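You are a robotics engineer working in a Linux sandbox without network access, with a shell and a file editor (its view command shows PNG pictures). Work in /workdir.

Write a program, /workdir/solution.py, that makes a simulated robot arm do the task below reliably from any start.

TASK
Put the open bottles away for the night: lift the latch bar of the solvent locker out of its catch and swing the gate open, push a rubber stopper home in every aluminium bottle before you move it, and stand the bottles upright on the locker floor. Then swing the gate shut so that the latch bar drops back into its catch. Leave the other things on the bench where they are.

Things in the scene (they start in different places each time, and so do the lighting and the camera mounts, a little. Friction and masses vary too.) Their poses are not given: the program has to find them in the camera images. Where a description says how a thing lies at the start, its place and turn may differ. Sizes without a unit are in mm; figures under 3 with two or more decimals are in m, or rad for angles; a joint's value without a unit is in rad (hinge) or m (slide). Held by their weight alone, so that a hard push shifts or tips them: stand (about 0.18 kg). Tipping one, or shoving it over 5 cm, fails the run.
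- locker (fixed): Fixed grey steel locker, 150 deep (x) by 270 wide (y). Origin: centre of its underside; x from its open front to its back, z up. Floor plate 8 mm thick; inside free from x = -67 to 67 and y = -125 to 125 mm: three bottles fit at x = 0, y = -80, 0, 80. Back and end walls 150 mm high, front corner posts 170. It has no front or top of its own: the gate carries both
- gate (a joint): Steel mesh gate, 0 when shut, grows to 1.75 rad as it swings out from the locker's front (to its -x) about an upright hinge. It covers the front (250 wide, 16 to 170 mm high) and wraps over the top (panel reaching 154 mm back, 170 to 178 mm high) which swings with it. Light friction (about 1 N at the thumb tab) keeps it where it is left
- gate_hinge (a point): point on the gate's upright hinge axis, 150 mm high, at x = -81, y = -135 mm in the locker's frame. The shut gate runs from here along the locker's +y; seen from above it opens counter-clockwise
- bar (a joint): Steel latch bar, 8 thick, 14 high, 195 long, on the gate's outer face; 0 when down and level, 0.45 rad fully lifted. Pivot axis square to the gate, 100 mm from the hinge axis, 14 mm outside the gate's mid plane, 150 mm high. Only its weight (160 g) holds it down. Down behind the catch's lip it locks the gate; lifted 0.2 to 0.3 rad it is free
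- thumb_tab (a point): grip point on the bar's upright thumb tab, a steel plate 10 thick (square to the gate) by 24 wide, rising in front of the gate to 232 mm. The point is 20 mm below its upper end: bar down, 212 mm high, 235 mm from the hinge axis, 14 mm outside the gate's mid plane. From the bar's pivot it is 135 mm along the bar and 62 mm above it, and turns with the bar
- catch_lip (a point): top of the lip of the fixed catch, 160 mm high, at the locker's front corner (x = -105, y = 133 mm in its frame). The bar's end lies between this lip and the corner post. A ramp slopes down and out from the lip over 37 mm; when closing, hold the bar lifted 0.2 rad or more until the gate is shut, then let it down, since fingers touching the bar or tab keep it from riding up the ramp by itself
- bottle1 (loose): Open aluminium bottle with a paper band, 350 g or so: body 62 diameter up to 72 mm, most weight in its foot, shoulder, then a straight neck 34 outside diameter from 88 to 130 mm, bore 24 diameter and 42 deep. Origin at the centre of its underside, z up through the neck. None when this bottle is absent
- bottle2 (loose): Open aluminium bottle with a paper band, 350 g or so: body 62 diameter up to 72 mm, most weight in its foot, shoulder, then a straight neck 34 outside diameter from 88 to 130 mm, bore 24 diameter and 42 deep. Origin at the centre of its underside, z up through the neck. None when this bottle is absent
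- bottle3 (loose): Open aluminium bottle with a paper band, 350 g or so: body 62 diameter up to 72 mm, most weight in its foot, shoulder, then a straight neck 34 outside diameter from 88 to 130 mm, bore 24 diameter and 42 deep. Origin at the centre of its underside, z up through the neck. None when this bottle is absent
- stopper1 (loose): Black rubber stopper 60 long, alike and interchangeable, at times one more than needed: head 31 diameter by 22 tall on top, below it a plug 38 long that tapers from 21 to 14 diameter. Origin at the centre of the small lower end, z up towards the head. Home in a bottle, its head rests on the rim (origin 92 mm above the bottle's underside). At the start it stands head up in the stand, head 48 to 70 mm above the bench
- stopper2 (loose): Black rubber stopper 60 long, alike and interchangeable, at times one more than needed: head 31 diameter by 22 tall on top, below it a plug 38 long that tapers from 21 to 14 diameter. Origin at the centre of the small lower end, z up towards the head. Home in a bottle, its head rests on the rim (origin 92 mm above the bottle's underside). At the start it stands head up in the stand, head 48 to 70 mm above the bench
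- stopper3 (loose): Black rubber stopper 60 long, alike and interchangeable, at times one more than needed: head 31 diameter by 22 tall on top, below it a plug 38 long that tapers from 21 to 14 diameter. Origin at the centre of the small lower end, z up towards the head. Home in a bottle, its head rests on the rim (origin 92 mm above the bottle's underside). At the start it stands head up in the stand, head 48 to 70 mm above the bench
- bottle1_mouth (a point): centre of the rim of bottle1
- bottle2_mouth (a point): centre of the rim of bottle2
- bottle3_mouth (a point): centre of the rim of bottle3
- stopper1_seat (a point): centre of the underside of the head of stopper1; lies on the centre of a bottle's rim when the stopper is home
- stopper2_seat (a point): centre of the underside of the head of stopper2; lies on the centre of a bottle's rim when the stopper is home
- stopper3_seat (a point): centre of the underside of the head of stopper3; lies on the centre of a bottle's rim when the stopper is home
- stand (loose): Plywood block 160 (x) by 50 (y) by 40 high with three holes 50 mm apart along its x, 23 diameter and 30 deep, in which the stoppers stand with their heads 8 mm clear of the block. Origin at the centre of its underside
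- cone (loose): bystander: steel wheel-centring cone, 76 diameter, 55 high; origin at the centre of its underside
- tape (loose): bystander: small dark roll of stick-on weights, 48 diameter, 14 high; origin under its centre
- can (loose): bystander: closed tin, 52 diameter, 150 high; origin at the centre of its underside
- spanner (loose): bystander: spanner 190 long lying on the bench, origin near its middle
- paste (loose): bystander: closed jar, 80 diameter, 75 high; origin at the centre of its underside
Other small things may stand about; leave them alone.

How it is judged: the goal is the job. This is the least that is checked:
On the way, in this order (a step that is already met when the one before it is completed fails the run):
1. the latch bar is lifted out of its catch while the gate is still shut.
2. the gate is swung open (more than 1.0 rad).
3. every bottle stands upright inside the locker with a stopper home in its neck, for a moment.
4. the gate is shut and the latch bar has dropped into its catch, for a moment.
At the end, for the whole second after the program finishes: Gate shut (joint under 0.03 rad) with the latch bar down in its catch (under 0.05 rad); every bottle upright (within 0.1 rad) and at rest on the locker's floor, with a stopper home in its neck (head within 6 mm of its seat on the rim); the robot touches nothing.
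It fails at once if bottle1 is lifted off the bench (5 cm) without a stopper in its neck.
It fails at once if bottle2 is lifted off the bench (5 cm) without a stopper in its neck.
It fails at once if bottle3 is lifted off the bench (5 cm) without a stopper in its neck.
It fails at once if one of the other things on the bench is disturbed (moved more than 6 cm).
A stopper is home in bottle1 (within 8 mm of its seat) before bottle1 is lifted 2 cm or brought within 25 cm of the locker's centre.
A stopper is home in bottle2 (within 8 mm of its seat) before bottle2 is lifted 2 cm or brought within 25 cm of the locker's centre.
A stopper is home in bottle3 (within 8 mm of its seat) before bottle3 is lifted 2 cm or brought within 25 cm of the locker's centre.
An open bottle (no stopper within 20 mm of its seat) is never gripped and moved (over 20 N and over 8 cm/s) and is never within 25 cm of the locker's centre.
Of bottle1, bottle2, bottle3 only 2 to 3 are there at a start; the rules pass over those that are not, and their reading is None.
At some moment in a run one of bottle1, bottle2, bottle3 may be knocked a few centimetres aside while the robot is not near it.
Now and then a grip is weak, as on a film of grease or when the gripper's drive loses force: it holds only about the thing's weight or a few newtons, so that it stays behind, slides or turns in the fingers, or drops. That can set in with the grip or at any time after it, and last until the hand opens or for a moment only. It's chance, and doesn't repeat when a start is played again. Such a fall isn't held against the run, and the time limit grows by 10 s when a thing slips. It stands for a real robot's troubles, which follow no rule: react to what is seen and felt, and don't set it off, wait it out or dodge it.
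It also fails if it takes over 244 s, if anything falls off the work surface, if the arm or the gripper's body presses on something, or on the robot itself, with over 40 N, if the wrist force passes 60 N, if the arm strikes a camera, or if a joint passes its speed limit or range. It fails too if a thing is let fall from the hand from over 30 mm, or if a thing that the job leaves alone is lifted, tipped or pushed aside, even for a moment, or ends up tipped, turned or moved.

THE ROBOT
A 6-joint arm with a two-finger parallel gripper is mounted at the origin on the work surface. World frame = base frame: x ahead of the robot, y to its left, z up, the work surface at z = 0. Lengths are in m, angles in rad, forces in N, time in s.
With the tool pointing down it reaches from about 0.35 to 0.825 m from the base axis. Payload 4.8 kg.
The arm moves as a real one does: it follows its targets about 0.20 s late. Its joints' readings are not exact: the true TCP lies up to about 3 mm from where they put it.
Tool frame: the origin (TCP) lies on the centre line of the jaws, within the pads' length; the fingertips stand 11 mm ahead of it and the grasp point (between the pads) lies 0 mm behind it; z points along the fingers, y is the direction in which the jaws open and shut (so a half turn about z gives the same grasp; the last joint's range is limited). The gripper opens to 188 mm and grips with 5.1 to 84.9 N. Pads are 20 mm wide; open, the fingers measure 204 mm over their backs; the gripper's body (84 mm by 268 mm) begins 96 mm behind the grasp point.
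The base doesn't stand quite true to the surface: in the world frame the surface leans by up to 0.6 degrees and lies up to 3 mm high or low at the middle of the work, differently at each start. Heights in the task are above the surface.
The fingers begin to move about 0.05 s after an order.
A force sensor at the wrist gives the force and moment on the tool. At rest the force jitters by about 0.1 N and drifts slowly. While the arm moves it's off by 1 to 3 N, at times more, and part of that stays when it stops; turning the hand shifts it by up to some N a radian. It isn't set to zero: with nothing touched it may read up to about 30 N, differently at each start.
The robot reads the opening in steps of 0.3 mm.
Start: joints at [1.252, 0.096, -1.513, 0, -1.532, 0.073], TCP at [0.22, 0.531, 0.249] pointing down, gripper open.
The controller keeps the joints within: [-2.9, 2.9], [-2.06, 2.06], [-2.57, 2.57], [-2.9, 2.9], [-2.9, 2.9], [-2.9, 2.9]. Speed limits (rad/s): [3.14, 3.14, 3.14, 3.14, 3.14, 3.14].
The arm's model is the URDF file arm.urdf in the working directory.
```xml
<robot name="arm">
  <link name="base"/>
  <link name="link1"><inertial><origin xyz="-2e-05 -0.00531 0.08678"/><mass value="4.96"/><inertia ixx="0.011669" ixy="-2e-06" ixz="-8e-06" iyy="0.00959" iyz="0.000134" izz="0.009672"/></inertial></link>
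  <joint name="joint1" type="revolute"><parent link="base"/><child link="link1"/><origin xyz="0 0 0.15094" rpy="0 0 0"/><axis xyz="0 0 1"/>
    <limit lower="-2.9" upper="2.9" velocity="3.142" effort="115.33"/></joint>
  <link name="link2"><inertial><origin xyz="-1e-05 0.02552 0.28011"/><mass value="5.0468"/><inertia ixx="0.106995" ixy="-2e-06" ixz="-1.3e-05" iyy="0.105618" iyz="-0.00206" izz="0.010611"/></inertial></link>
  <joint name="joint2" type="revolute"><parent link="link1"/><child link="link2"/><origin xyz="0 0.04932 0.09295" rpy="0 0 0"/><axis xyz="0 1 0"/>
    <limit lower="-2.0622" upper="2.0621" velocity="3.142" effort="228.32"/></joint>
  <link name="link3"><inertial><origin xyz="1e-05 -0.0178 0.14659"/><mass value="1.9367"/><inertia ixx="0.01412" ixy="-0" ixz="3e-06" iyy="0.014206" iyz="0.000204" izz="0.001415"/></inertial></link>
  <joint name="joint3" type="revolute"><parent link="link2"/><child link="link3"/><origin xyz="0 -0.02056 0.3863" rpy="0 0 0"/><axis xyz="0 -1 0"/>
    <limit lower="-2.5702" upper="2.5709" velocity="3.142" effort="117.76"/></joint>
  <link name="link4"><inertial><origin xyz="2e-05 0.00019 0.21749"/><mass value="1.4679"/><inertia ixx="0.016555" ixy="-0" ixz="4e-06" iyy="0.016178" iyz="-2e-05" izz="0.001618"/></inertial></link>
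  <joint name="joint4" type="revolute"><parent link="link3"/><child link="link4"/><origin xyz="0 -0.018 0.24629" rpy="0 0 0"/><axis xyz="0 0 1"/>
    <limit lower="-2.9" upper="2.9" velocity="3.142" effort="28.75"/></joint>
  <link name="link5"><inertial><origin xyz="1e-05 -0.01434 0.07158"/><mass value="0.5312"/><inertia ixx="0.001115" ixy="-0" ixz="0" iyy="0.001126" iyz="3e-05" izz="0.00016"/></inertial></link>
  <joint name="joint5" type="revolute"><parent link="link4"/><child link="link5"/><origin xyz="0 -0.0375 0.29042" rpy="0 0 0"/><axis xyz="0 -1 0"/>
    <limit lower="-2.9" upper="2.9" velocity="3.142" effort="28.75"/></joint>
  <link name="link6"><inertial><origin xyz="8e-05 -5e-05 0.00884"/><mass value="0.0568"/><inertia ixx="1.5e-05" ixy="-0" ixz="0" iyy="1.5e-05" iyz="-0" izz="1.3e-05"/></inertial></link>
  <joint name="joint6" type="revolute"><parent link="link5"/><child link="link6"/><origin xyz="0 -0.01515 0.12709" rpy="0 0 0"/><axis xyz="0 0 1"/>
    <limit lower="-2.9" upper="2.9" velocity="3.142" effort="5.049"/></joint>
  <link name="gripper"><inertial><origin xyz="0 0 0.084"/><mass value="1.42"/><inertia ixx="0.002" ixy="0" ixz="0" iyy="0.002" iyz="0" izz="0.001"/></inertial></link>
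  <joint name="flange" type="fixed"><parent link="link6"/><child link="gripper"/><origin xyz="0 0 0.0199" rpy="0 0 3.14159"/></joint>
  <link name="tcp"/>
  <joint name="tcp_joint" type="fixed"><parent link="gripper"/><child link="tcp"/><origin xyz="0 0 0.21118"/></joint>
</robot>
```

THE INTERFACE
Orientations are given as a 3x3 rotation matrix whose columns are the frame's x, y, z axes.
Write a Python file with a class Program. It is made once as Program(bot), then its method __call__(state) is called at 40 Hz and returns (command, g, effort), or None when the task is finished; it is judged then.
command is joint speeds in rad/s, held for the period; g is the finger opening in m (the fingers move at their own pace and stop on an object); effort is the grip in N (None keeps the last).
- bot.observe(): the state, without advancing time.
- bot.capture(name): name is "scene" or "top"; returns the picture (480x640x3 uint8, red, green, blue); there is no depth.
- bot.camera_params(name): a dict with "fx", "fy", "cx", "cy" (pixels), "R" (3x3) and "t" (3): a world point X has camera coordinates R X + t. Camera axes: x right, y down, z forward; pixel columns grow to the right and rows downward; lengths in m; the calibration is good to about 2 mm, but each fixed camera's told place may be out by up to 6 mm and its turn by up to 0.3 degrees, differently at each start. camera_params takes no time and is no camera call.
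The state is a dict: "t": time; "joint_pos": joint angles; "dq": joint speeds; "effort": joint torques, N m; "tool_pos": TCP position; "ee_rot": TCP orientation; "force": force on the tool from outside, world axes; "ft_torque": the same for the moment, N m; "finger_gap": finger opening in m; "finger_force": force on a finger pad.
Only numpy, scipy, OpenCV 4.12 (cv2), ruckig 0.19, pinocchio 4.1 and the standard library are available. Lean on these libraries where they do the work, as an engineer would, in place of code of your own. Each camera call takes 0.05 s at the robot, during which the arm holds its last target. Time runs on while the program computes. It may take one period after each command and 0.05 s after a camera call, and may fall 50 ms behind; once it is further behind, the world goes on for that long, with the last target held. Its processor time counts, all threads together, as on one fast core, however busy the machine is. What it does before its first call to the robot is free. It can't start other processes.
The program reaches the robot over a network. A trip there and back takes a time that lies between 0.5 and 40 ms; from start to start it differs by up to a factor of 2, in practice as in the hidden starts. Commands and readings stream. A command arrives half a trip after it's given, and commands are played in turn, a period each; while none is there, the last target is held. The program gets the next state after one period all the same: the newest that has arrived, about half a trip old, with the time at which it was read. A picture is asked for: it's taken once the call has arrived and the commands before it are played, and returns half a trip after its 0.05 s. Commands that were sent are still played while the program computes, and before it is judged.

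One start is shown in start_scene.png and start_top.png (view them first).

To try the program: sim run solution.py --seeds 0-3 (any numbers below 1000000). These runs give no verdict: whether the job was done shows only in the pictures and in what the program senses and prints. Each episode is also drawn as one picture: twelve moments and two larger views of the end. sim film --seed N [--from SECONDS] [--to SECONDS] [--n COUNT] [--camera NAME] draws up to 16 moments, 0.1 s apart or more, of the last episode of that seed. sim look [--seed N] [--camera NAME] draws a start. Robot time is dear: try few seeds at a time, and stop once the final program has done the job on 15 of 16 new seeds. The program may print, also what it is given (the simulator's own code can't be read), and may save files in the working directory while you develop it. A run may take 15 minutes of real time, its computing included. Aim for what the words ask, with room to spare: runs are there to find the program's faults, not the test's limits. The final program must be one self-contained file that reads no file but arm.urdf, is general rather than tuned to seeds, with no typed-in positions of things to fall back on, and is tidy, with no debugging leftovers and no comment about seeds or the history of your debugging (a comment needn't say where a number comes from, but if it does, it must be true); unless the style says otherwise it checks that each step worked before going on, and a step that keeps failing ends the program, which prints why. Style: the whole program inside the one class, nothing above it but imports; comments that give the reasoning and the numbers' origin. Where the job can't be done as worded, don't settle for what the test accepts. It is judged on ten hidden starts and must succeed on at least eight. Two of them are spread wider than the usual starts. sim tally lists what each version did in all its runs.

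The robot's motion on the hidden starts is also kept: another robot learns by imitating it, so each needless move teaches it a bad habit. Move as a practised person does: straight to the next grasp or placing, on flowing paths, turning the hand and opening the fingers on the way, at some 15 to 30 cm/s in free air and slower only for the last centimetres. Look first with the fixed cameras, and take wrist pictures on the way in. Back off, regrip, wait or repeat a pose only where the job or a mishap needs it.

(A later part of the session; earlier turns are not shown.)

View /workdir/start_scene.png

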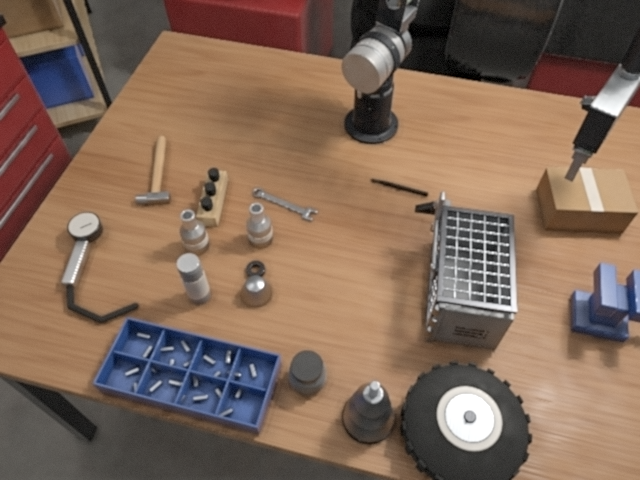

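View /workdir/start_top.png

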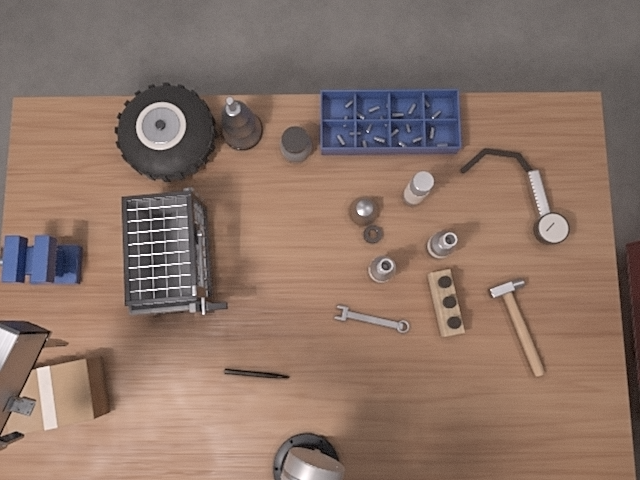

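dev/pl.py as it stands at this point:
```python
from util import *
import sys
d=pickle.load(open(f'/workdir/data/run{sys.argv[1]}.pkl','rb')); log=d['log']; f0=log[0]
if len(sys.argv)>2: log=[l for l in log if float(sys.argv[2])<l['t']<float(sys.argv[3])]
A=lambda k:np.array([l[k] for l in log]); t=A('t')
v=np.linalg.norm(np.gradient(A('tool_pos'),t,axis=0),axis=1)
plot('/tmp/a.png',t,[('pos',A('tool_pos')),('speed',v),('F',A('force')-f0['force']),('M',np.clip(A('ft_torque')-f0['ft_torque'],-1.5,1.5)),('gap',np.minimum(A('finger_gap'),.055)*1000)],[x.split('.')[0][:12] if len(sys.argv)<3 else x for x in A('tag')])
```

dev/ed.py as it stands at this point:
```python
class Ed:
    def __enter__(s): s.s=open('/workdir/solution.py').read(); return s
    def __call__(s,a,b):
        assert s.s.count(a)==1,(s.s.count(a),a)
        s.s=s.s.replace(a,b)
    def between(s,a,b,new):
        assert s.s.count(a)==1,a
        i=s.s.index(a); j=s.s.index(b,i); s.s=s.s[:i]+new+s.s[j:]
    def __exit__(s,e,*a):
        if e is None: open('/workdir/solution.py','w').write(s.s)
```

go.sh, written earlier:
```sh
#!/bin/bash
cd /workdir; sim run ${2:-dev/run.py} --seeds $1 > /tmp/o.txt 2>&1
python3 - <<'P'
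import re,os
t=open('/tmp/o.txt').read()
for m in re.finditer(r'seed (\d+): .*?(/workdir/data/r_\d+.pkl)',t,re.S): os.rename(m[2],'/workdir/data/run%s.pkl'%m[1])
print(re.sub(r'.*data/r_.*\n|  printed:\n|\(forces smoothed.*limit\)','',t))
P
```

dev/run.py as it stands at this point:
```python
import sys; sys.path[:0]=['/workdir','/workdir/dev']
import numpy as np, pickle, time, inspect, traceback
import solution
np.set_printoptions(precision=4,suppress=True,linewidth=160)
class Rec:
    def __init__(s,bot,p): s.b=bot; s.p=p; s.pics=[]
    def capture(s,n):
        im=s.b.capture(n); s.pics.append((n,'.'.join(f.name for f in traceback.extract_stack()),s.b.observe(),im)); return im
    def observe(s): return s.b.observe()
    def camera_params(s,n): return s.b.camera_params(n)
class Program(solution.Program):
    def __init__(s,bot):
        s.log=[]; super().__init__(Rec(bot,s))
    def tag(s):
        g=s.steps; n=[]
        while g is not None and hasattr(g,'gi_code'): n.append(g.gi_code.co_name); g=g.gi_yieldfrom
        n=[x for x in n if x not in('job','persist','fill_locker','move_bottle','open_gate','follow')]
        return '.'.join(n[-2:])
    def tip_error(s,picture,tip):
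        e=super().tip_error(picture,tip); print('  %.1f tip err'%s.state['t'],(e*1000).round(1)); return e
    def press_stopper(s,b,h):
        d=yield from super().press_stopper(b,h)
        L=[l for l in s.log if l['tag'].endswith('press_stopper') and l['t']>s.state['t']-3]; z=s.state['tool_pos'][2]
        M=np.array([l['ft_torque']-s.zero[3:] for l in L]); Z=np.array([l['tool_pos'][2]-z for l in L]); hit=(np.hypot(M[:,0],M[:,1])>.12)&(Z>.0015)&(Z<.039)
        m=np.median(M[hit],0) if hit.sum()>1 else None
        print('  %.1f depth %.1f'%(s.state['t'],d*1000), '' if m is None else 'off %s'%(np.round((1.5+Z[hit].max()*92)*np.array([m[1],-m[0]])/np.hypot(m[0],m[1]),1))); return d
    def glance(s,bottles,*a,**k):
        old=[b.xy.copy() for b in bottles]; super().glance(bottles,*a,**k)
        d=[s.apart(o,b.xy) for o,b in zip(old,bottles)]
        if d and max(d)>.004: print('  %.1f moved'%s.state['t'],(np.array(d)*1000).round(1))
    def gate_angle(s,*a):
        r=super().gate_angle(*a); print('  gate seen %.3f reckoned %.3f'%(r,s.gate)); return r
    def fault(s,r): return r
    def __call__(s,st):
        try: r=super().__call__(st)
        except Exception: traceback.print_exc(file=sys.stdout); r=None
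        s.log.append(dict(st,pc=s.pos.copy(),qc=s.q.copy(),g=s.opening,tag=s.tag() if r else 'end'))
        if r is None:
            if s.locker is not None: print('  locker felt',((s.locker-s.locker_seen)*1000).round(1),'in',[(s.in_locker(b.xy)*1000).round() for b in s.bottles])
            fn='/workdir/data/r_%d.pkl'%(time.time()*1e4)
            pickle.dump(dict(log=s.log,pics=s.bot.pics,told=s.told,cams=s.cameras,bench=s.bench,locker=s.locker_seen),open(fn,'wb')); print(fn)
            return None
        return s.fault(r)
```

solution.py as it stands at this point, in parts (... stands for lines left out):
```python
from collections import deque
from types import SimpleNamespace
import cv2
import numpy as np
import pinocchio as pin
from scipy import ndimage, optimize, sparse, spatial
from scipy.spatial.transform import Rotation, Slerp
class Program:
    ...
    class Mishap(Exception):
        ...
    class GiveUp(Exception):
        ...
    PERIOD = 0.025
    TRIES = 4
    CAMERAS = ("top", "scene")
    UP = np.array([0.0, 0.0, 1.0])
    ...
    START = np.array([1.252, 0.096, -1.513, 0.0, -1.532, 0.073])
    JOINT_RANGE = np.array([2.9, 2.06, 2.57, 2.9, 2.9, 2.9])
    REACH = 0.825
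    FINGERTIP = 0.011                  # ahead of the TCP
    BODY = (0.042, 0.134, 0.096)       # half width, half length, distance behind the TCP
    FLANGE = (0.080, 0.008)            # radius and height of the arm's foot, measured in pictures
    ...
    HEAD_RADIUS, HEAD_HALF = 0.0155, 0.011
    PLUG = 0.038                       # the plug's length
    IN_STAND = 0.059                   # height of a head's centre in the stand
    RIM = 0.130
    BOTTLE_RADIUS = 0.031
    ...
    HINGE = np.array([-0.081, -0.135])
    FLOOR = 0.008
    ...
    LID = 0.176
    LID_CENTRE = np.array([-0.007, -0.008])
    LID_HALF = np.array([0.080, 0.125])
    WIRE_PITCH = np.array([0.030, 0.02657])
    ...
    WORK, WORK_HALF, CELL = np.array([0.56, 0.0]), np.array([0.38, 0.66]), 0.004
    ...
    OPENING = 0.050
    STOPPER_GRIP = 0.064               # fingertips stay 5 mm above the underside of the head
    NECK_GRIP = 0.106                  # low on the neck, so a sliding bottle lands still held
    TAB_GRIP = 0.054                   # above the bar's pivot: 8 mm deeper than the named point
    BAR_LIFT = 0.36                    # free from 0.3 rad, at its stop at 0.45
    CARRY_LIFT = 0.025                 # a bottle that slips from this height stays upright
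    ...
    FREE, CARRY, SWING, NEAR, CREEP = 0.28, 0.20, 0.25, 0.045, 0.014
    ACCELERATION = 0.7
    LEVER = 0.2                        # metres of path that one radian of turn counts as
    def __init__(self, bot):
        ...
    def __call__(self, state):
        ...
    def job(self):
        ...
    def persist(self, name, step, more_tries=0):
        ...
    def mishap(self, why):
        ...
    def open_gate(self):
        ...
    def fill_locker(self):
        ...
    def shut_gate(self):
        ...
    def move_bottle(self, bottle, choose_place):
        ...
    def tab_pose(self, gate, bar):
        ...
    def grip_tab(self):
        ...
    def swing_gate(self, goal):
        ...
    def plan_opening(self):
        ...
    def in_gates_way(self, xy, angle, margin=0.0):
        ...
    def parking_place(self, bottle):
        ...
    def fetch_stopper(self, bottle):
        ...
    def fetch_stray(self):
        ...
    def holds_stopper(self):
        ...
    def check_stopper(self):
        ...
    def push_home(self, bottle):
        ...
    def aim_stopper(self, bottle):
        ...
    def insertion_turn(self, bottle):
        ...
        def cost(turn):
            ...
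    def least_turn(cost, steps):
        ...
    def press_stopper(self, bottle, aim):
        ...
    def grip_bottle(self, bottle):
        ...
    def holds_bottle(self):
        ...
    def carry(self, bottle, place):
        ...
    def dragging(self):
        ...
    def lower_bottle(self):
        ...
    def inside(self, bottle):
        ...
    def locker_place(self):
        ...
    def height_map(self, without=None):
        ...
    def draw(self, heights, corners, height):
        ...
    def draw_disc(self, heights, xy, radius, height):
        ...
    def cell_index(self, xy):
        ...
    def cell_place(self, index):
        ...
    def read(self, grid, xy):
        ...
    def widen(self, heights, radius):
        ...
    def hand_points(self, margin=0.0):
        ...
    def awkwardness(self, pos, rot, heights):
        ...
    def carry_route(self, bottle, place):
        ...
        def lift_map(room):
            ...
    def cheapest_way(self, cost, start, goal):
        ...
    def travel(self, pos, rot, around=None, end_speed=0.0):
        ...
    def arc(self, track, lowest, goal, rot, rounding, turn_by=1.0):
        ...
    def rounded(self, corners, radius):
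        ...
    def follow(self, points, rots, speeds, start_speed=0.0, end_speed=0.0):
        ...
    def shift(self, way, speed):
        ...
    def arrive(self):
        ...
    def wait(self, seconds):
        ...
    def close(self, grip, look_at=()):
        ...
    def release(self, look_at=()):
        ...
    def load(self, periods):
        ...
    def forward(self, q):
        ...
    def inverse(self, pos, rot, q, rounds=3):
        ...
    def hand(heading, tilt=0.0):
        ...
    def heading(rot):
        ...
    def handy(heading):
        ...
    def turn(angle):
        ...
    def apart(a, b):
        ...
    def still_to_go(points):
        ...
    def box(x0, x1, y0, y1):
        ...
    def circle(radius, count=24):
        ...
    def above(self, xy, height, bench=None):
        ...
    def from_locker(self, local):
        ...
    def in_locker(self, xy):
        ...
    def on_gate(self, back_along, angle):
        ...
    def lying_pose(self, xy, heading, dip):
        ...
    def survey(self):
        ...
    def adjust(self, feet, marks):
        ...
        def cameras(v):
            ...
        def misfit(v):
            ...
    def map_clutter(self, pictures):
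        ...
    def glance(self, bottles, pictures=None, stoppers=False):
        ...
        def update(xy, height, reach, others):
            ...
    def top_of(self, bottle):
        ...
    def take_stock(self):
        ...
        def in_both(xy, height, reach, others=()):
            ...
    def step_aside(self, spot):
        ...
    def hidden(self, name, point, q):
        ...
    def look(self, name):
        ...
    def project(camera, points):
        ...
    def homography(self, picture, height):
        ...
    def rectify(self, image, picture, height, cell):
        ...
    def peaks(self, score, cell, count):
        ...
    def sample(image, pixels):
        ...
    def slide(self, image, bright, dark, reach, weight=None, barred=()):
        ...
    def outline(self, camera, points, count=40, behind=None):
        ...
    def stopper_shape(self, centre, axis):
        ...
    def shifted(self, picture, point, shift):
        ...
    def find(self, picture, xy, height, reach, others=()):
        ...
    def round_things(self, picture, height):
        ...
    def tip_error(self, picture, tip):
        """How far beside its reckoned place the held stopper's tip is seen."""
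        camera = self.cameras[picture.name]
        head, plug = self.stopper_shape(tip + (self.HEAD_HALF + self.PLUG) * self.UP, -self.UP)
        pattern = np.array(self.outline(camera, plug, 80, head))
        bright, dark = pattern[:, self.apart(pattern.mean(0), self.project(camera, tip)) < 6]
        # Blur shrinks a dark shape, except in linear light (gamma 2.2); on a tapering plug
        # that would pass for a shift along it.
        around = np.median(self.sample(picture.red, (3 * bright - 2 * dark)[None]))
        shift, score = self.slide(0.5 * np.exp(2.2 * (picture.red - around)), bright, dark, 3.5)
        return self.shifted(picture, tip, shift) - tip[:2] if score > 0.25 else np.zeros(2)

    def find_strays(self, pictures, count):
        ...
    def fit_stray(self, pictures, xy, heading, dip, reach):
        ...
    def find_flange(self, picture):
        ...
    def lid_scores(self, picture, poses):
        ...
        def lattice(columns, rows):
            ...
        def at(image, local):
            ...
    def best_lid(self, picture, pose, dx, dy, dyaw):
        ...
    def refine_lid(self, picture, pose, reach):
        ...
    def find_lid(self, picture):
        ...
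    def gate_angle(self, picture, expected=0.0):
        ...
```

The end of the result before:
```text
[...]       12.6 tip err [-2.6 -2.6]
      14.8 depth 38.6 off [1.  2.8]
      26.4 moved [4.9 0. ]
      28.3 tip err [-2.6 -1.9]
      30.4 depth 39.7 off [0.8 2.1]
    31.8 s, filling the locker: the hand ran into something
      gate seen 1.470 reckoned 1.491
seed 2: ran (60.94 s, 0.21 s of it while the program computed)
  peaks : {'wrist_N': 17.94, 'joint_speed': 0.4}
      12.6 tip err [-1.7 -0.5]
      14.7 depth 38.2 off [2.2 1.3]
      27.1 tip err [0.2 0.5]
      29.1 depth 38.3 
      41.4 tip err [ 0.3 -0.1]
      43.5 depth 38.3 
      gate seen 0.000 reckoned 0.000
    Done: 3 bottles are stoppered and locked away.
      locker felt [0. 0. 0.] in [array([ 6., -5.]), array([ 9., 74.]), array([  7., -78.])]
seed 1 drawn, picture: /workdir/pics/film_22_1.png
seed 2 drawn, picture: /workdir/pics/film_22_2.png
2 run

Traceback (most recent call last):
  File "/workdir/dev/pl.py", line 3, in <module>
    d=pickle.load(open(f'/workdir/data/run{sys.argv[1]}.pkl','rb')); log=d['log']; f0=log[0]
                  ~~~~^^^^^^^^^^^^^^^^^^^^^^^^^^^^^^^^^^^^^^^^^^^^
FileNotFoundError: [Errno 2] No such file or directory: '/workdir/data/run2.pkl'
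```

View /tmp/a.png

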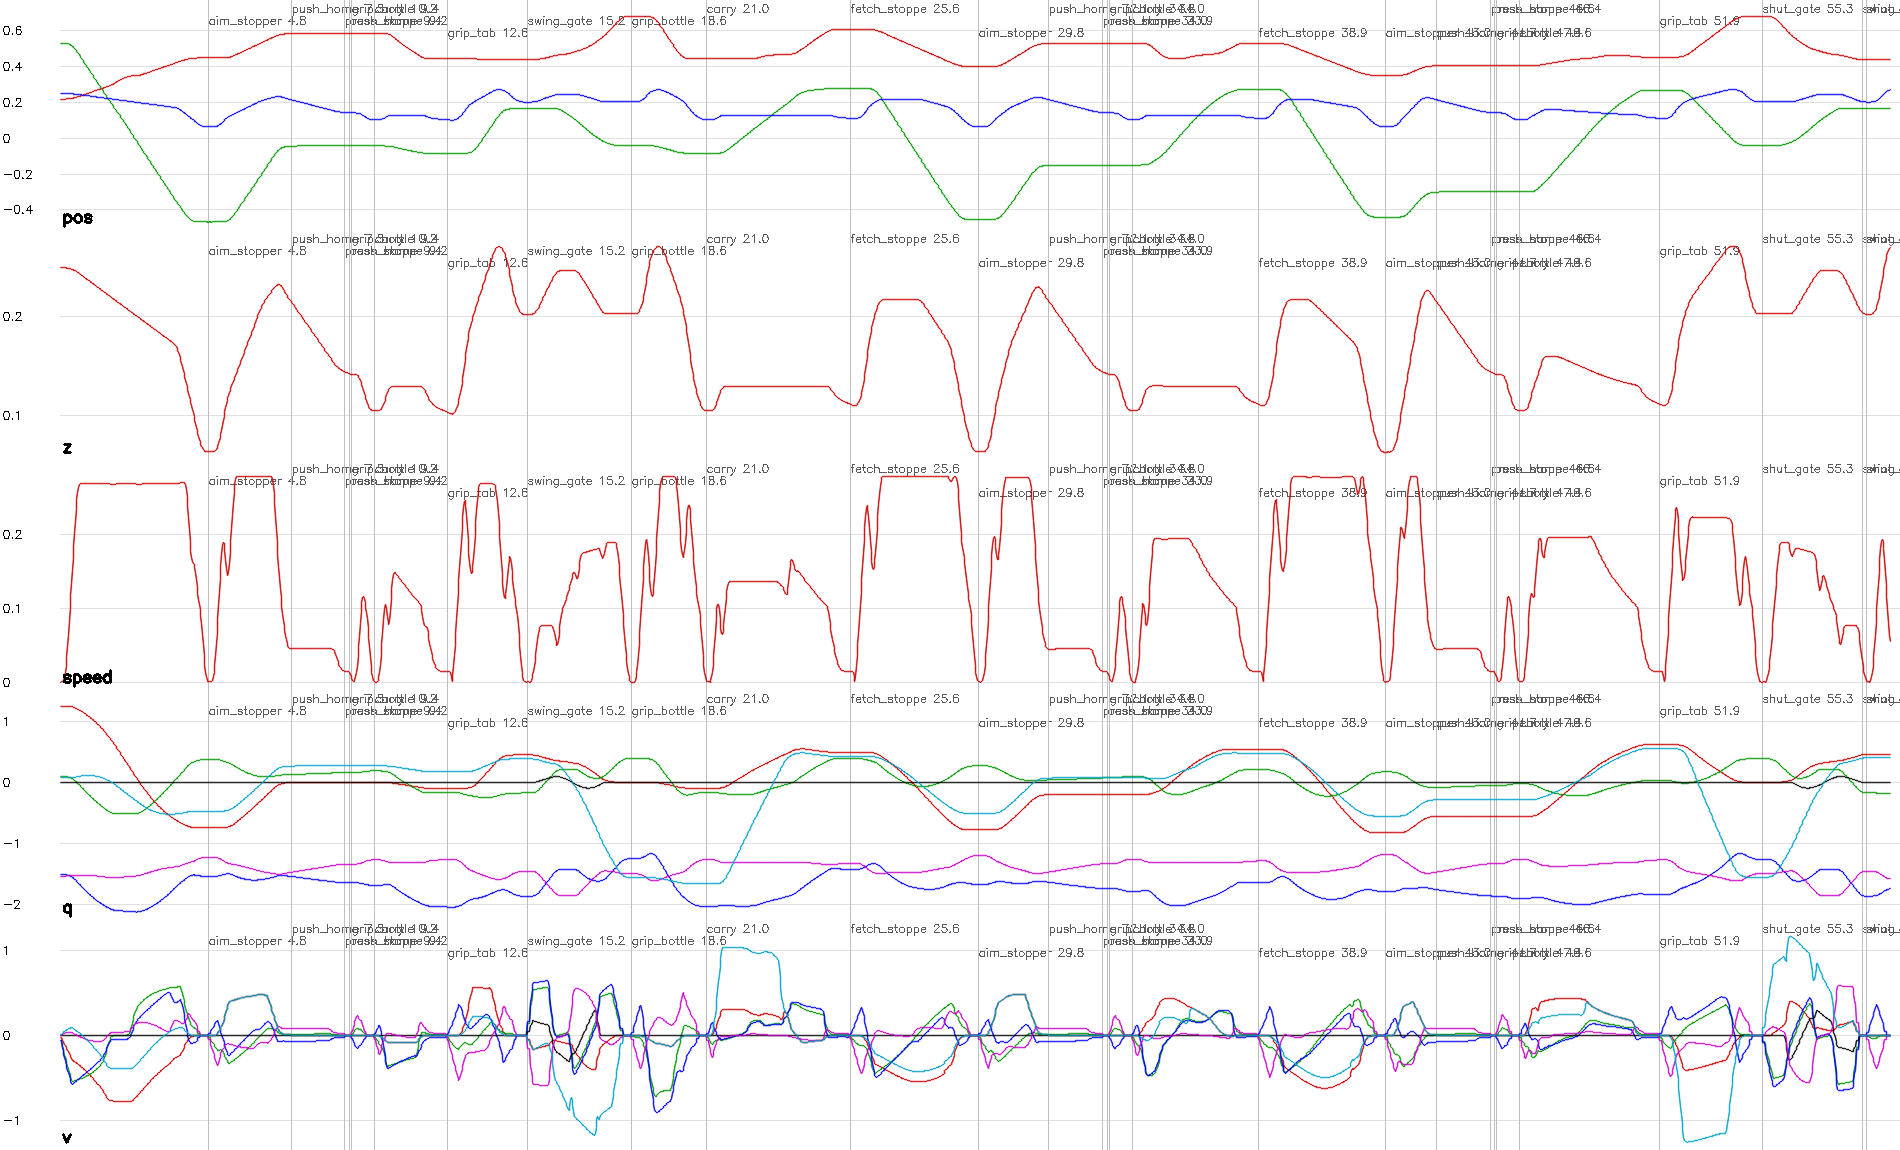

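```bash
cd /workdir; mv data/run1.pkl data/run2.pkl; sim film --seed 1 --from 30 --to 36.7 --n 12; cd dev; python3 pl.py 2
```

View /tmp/a.png

```text
picture: /workdir/pics/part_0_1.png
```

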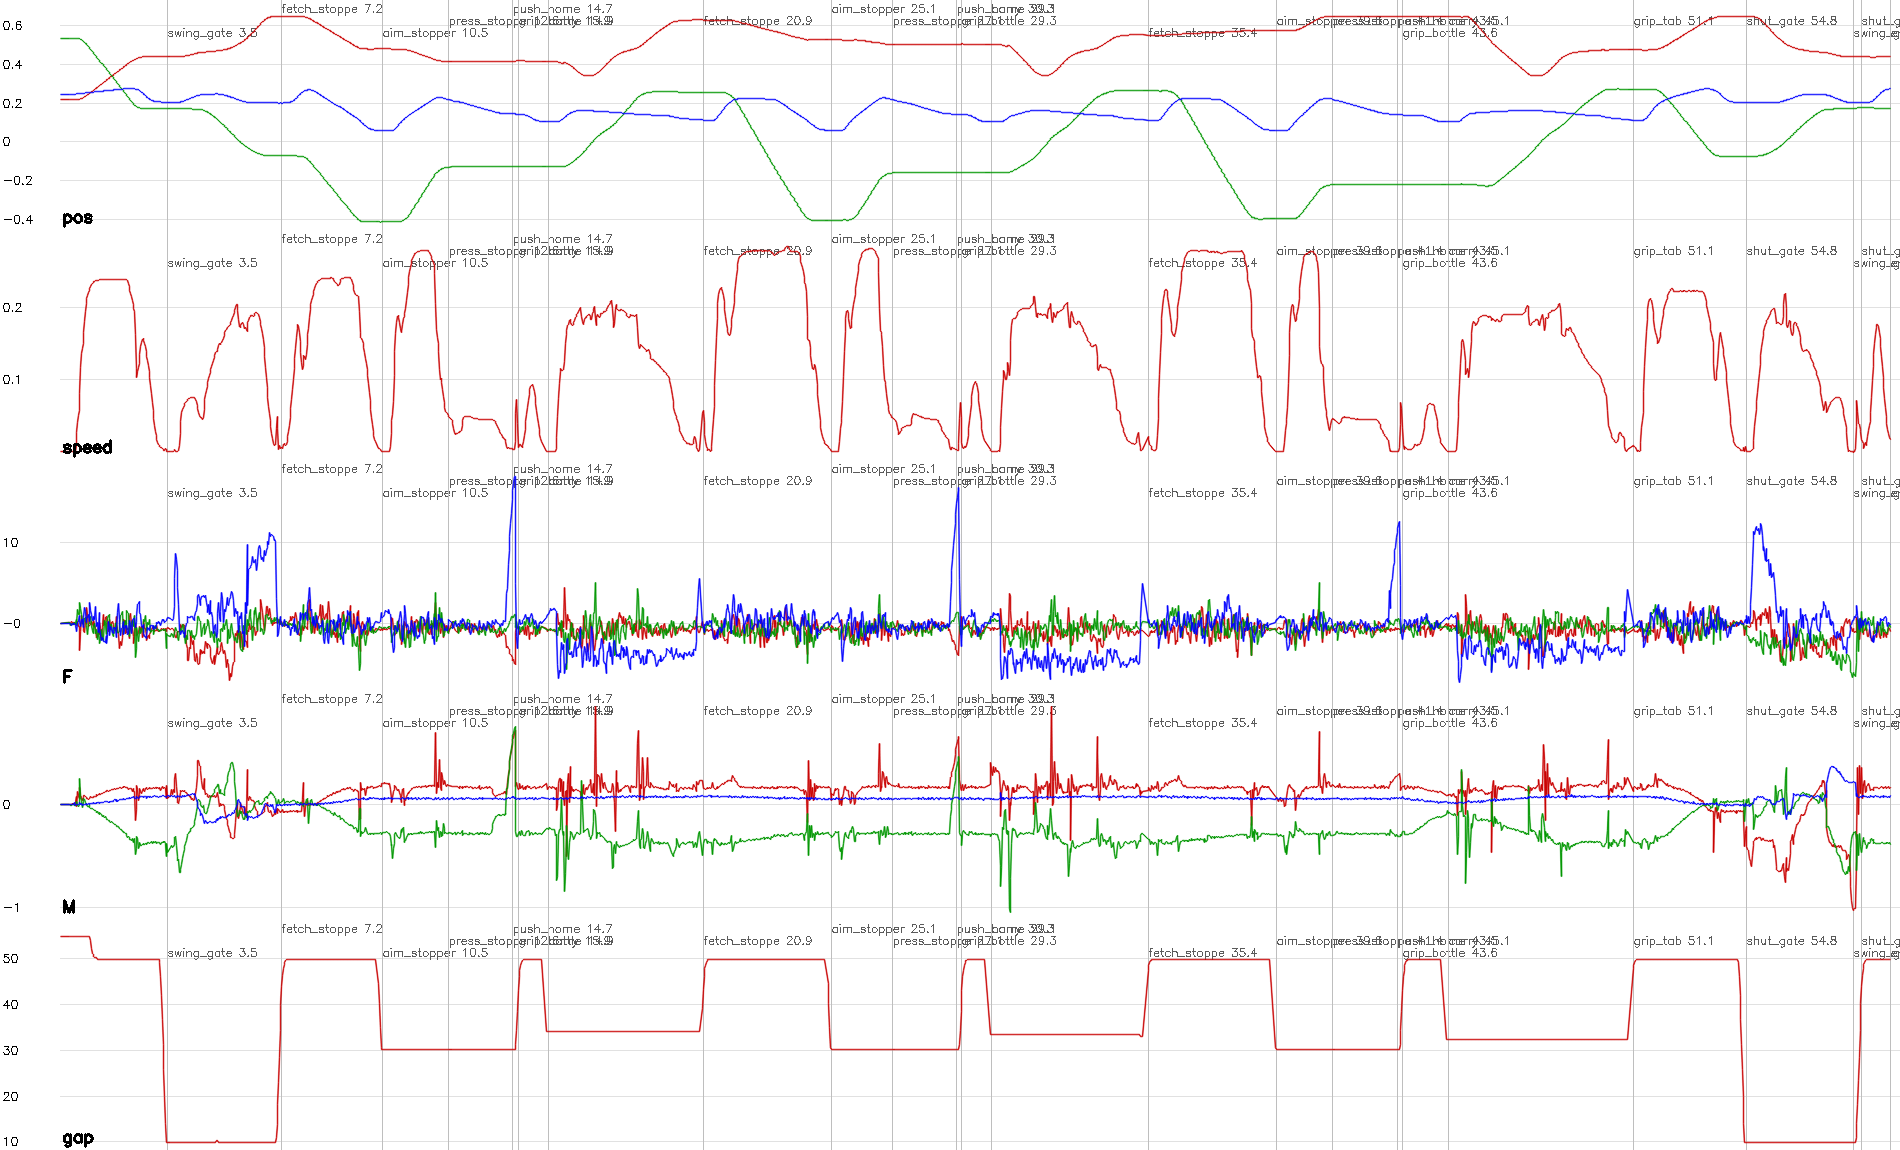

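View /workdir/pics/part_0_1.png

View /workdir/pics/film_22_2.png

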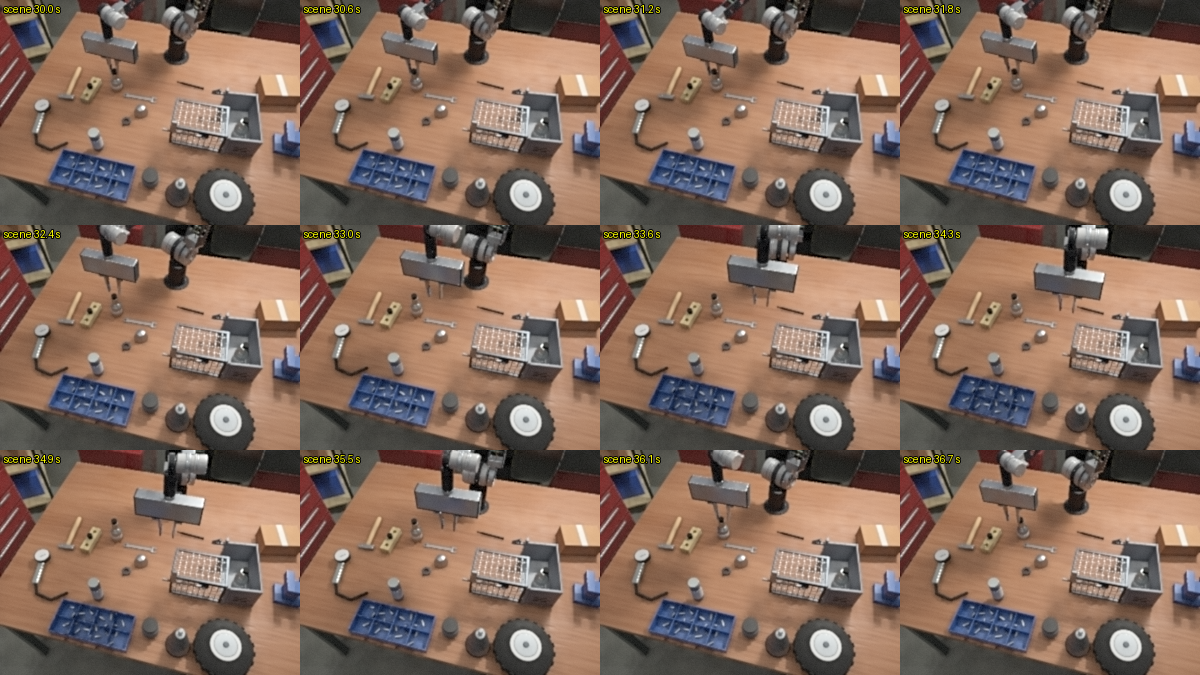

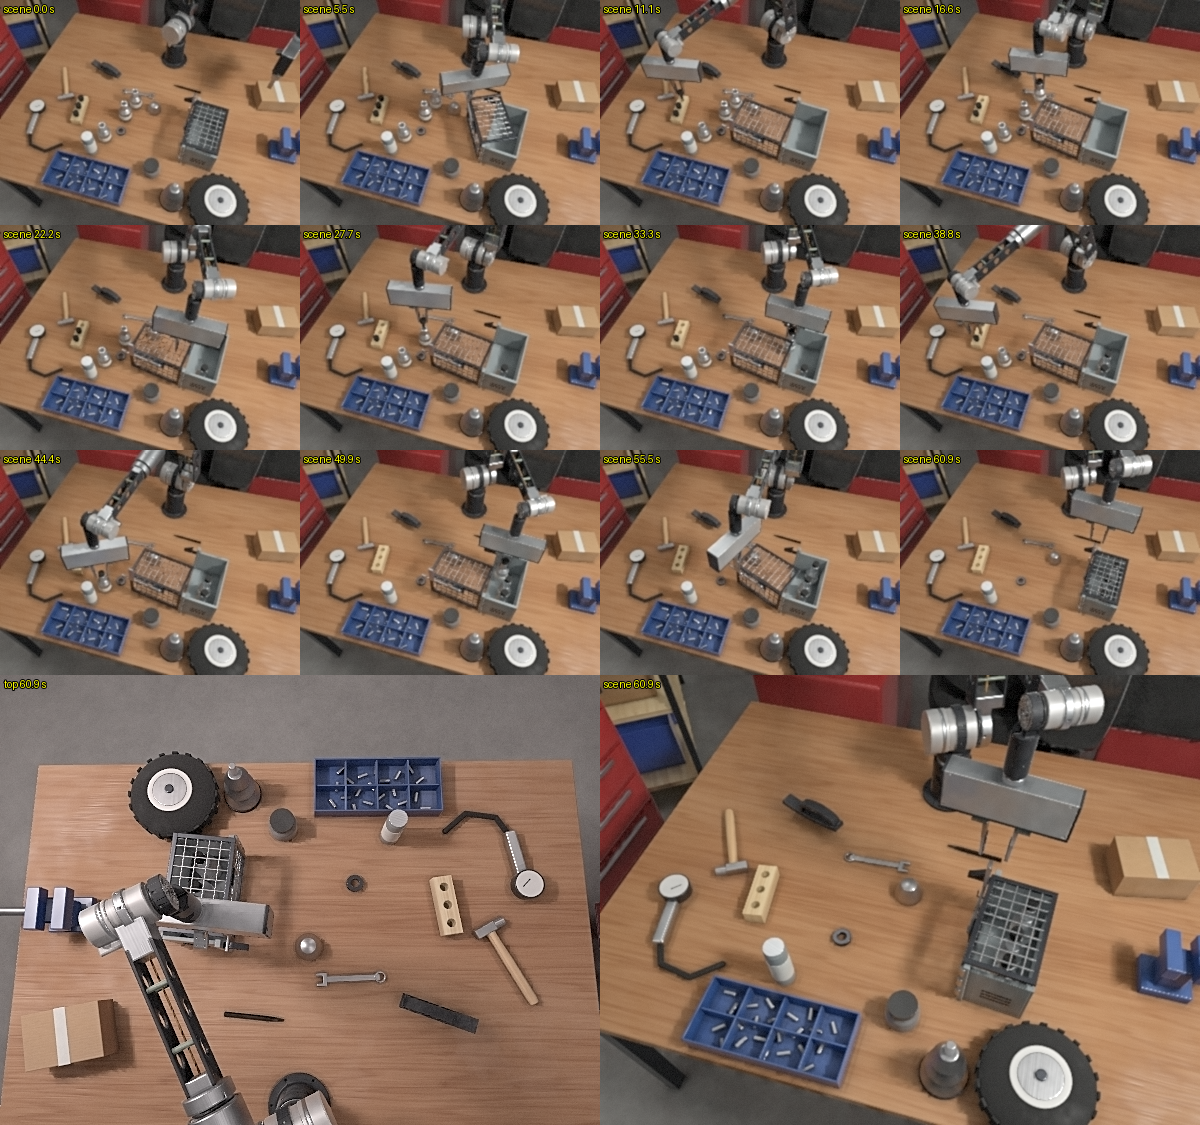

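```bash
cd /workdir/dev; python3 - <<'E'
s=open('run.py').read()
s=s.replace("    def fault(s,r)","""    fn=None
    def dump(s):
        if s.fn is None: s.fn='/workdir/data/r_%d.pkl'%(time.time()*1e4); print(s.fn)
        pickle.dump(dict(log=s.log,pics=s.bot.pics,told=s.told,cams=s.cameras,bench=s.bench,locker=s.locker_seen),open(s.fn,'wb'))
    def take_stock(s):
        s.dump(); yield from super().take_stock(); s.dump()
        print('  stock',[(b.xy,b.stoppered) for b in s.bottles],len(s.stoppers),s.strays)
    def fault(s,r)""")
a=s.index("            fn='/workdir"); b=s.index("            return None")
s=s[:a]+"            s.dump()\n"+s[b:]
s=s.replace("        if r is None:\n","        if np.linalg.norm(s.load(1)[:3])>45 and s.fn is None: s.dump()\n        if r is None:\n")
open('run.py','w').write(s)
s=open('go.sh').read().replace(r"seed (\d+): .*?(/work",r"seed (\d+): (?:(?!\nseed ).)*?(/work")
open('go.sh','w').write(s)
from ed import Ed
with Ed() as rep:
    rep('''        return self.shifted(picture, tip, shift) - tip[:2] if score > 0.25 else np.zeros(2)
''','''        error = self.shifted(picture, tip, shift) - tip[:2]
        # This is itself only good to 1.5 mm, so only what goes beyond that is believed.
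        return error * (score > 0.25) * max(0.0, 1 - 0.0015 / (np.linalg.norm(error) + 1e-9))
''')
E
cat > stop1.py <<'E'
import sys; sys.path[:0]=['/workdir','/workdir/dev']
import run
class Program(run.Program):
    def take_stock(s):
        for n in s.CAMERAS: s.look(n)
        raise s.GiveUp('dev stop'); yield
E
./go.sh 1 dev/stop1.py; python3 pl.py 1 27 33
```

View /tmp/a.png

```text
seed 1: ran (47.13 s, 0.25 s of it while the program computed)
  peaks : {'wrist_N': 17.59, 'joint_speed': 0.4}
      12.7 tip err [-1.8 -1.8]
      14.8 depth 38.6 
      28.4 tip err [-1.4 -0.6]
      30.5 depth 37.8 
      gate seen 0.000 reckoned 0.000
    Done: 2 bottles are stoppered and locked away.
      locker felt [0. 0. 0.] in [array([  7., -23.]), array([ 9., 54.])]
seed 1 drawn, picture: /workdir/pics/film_23_1.png
1 run
```

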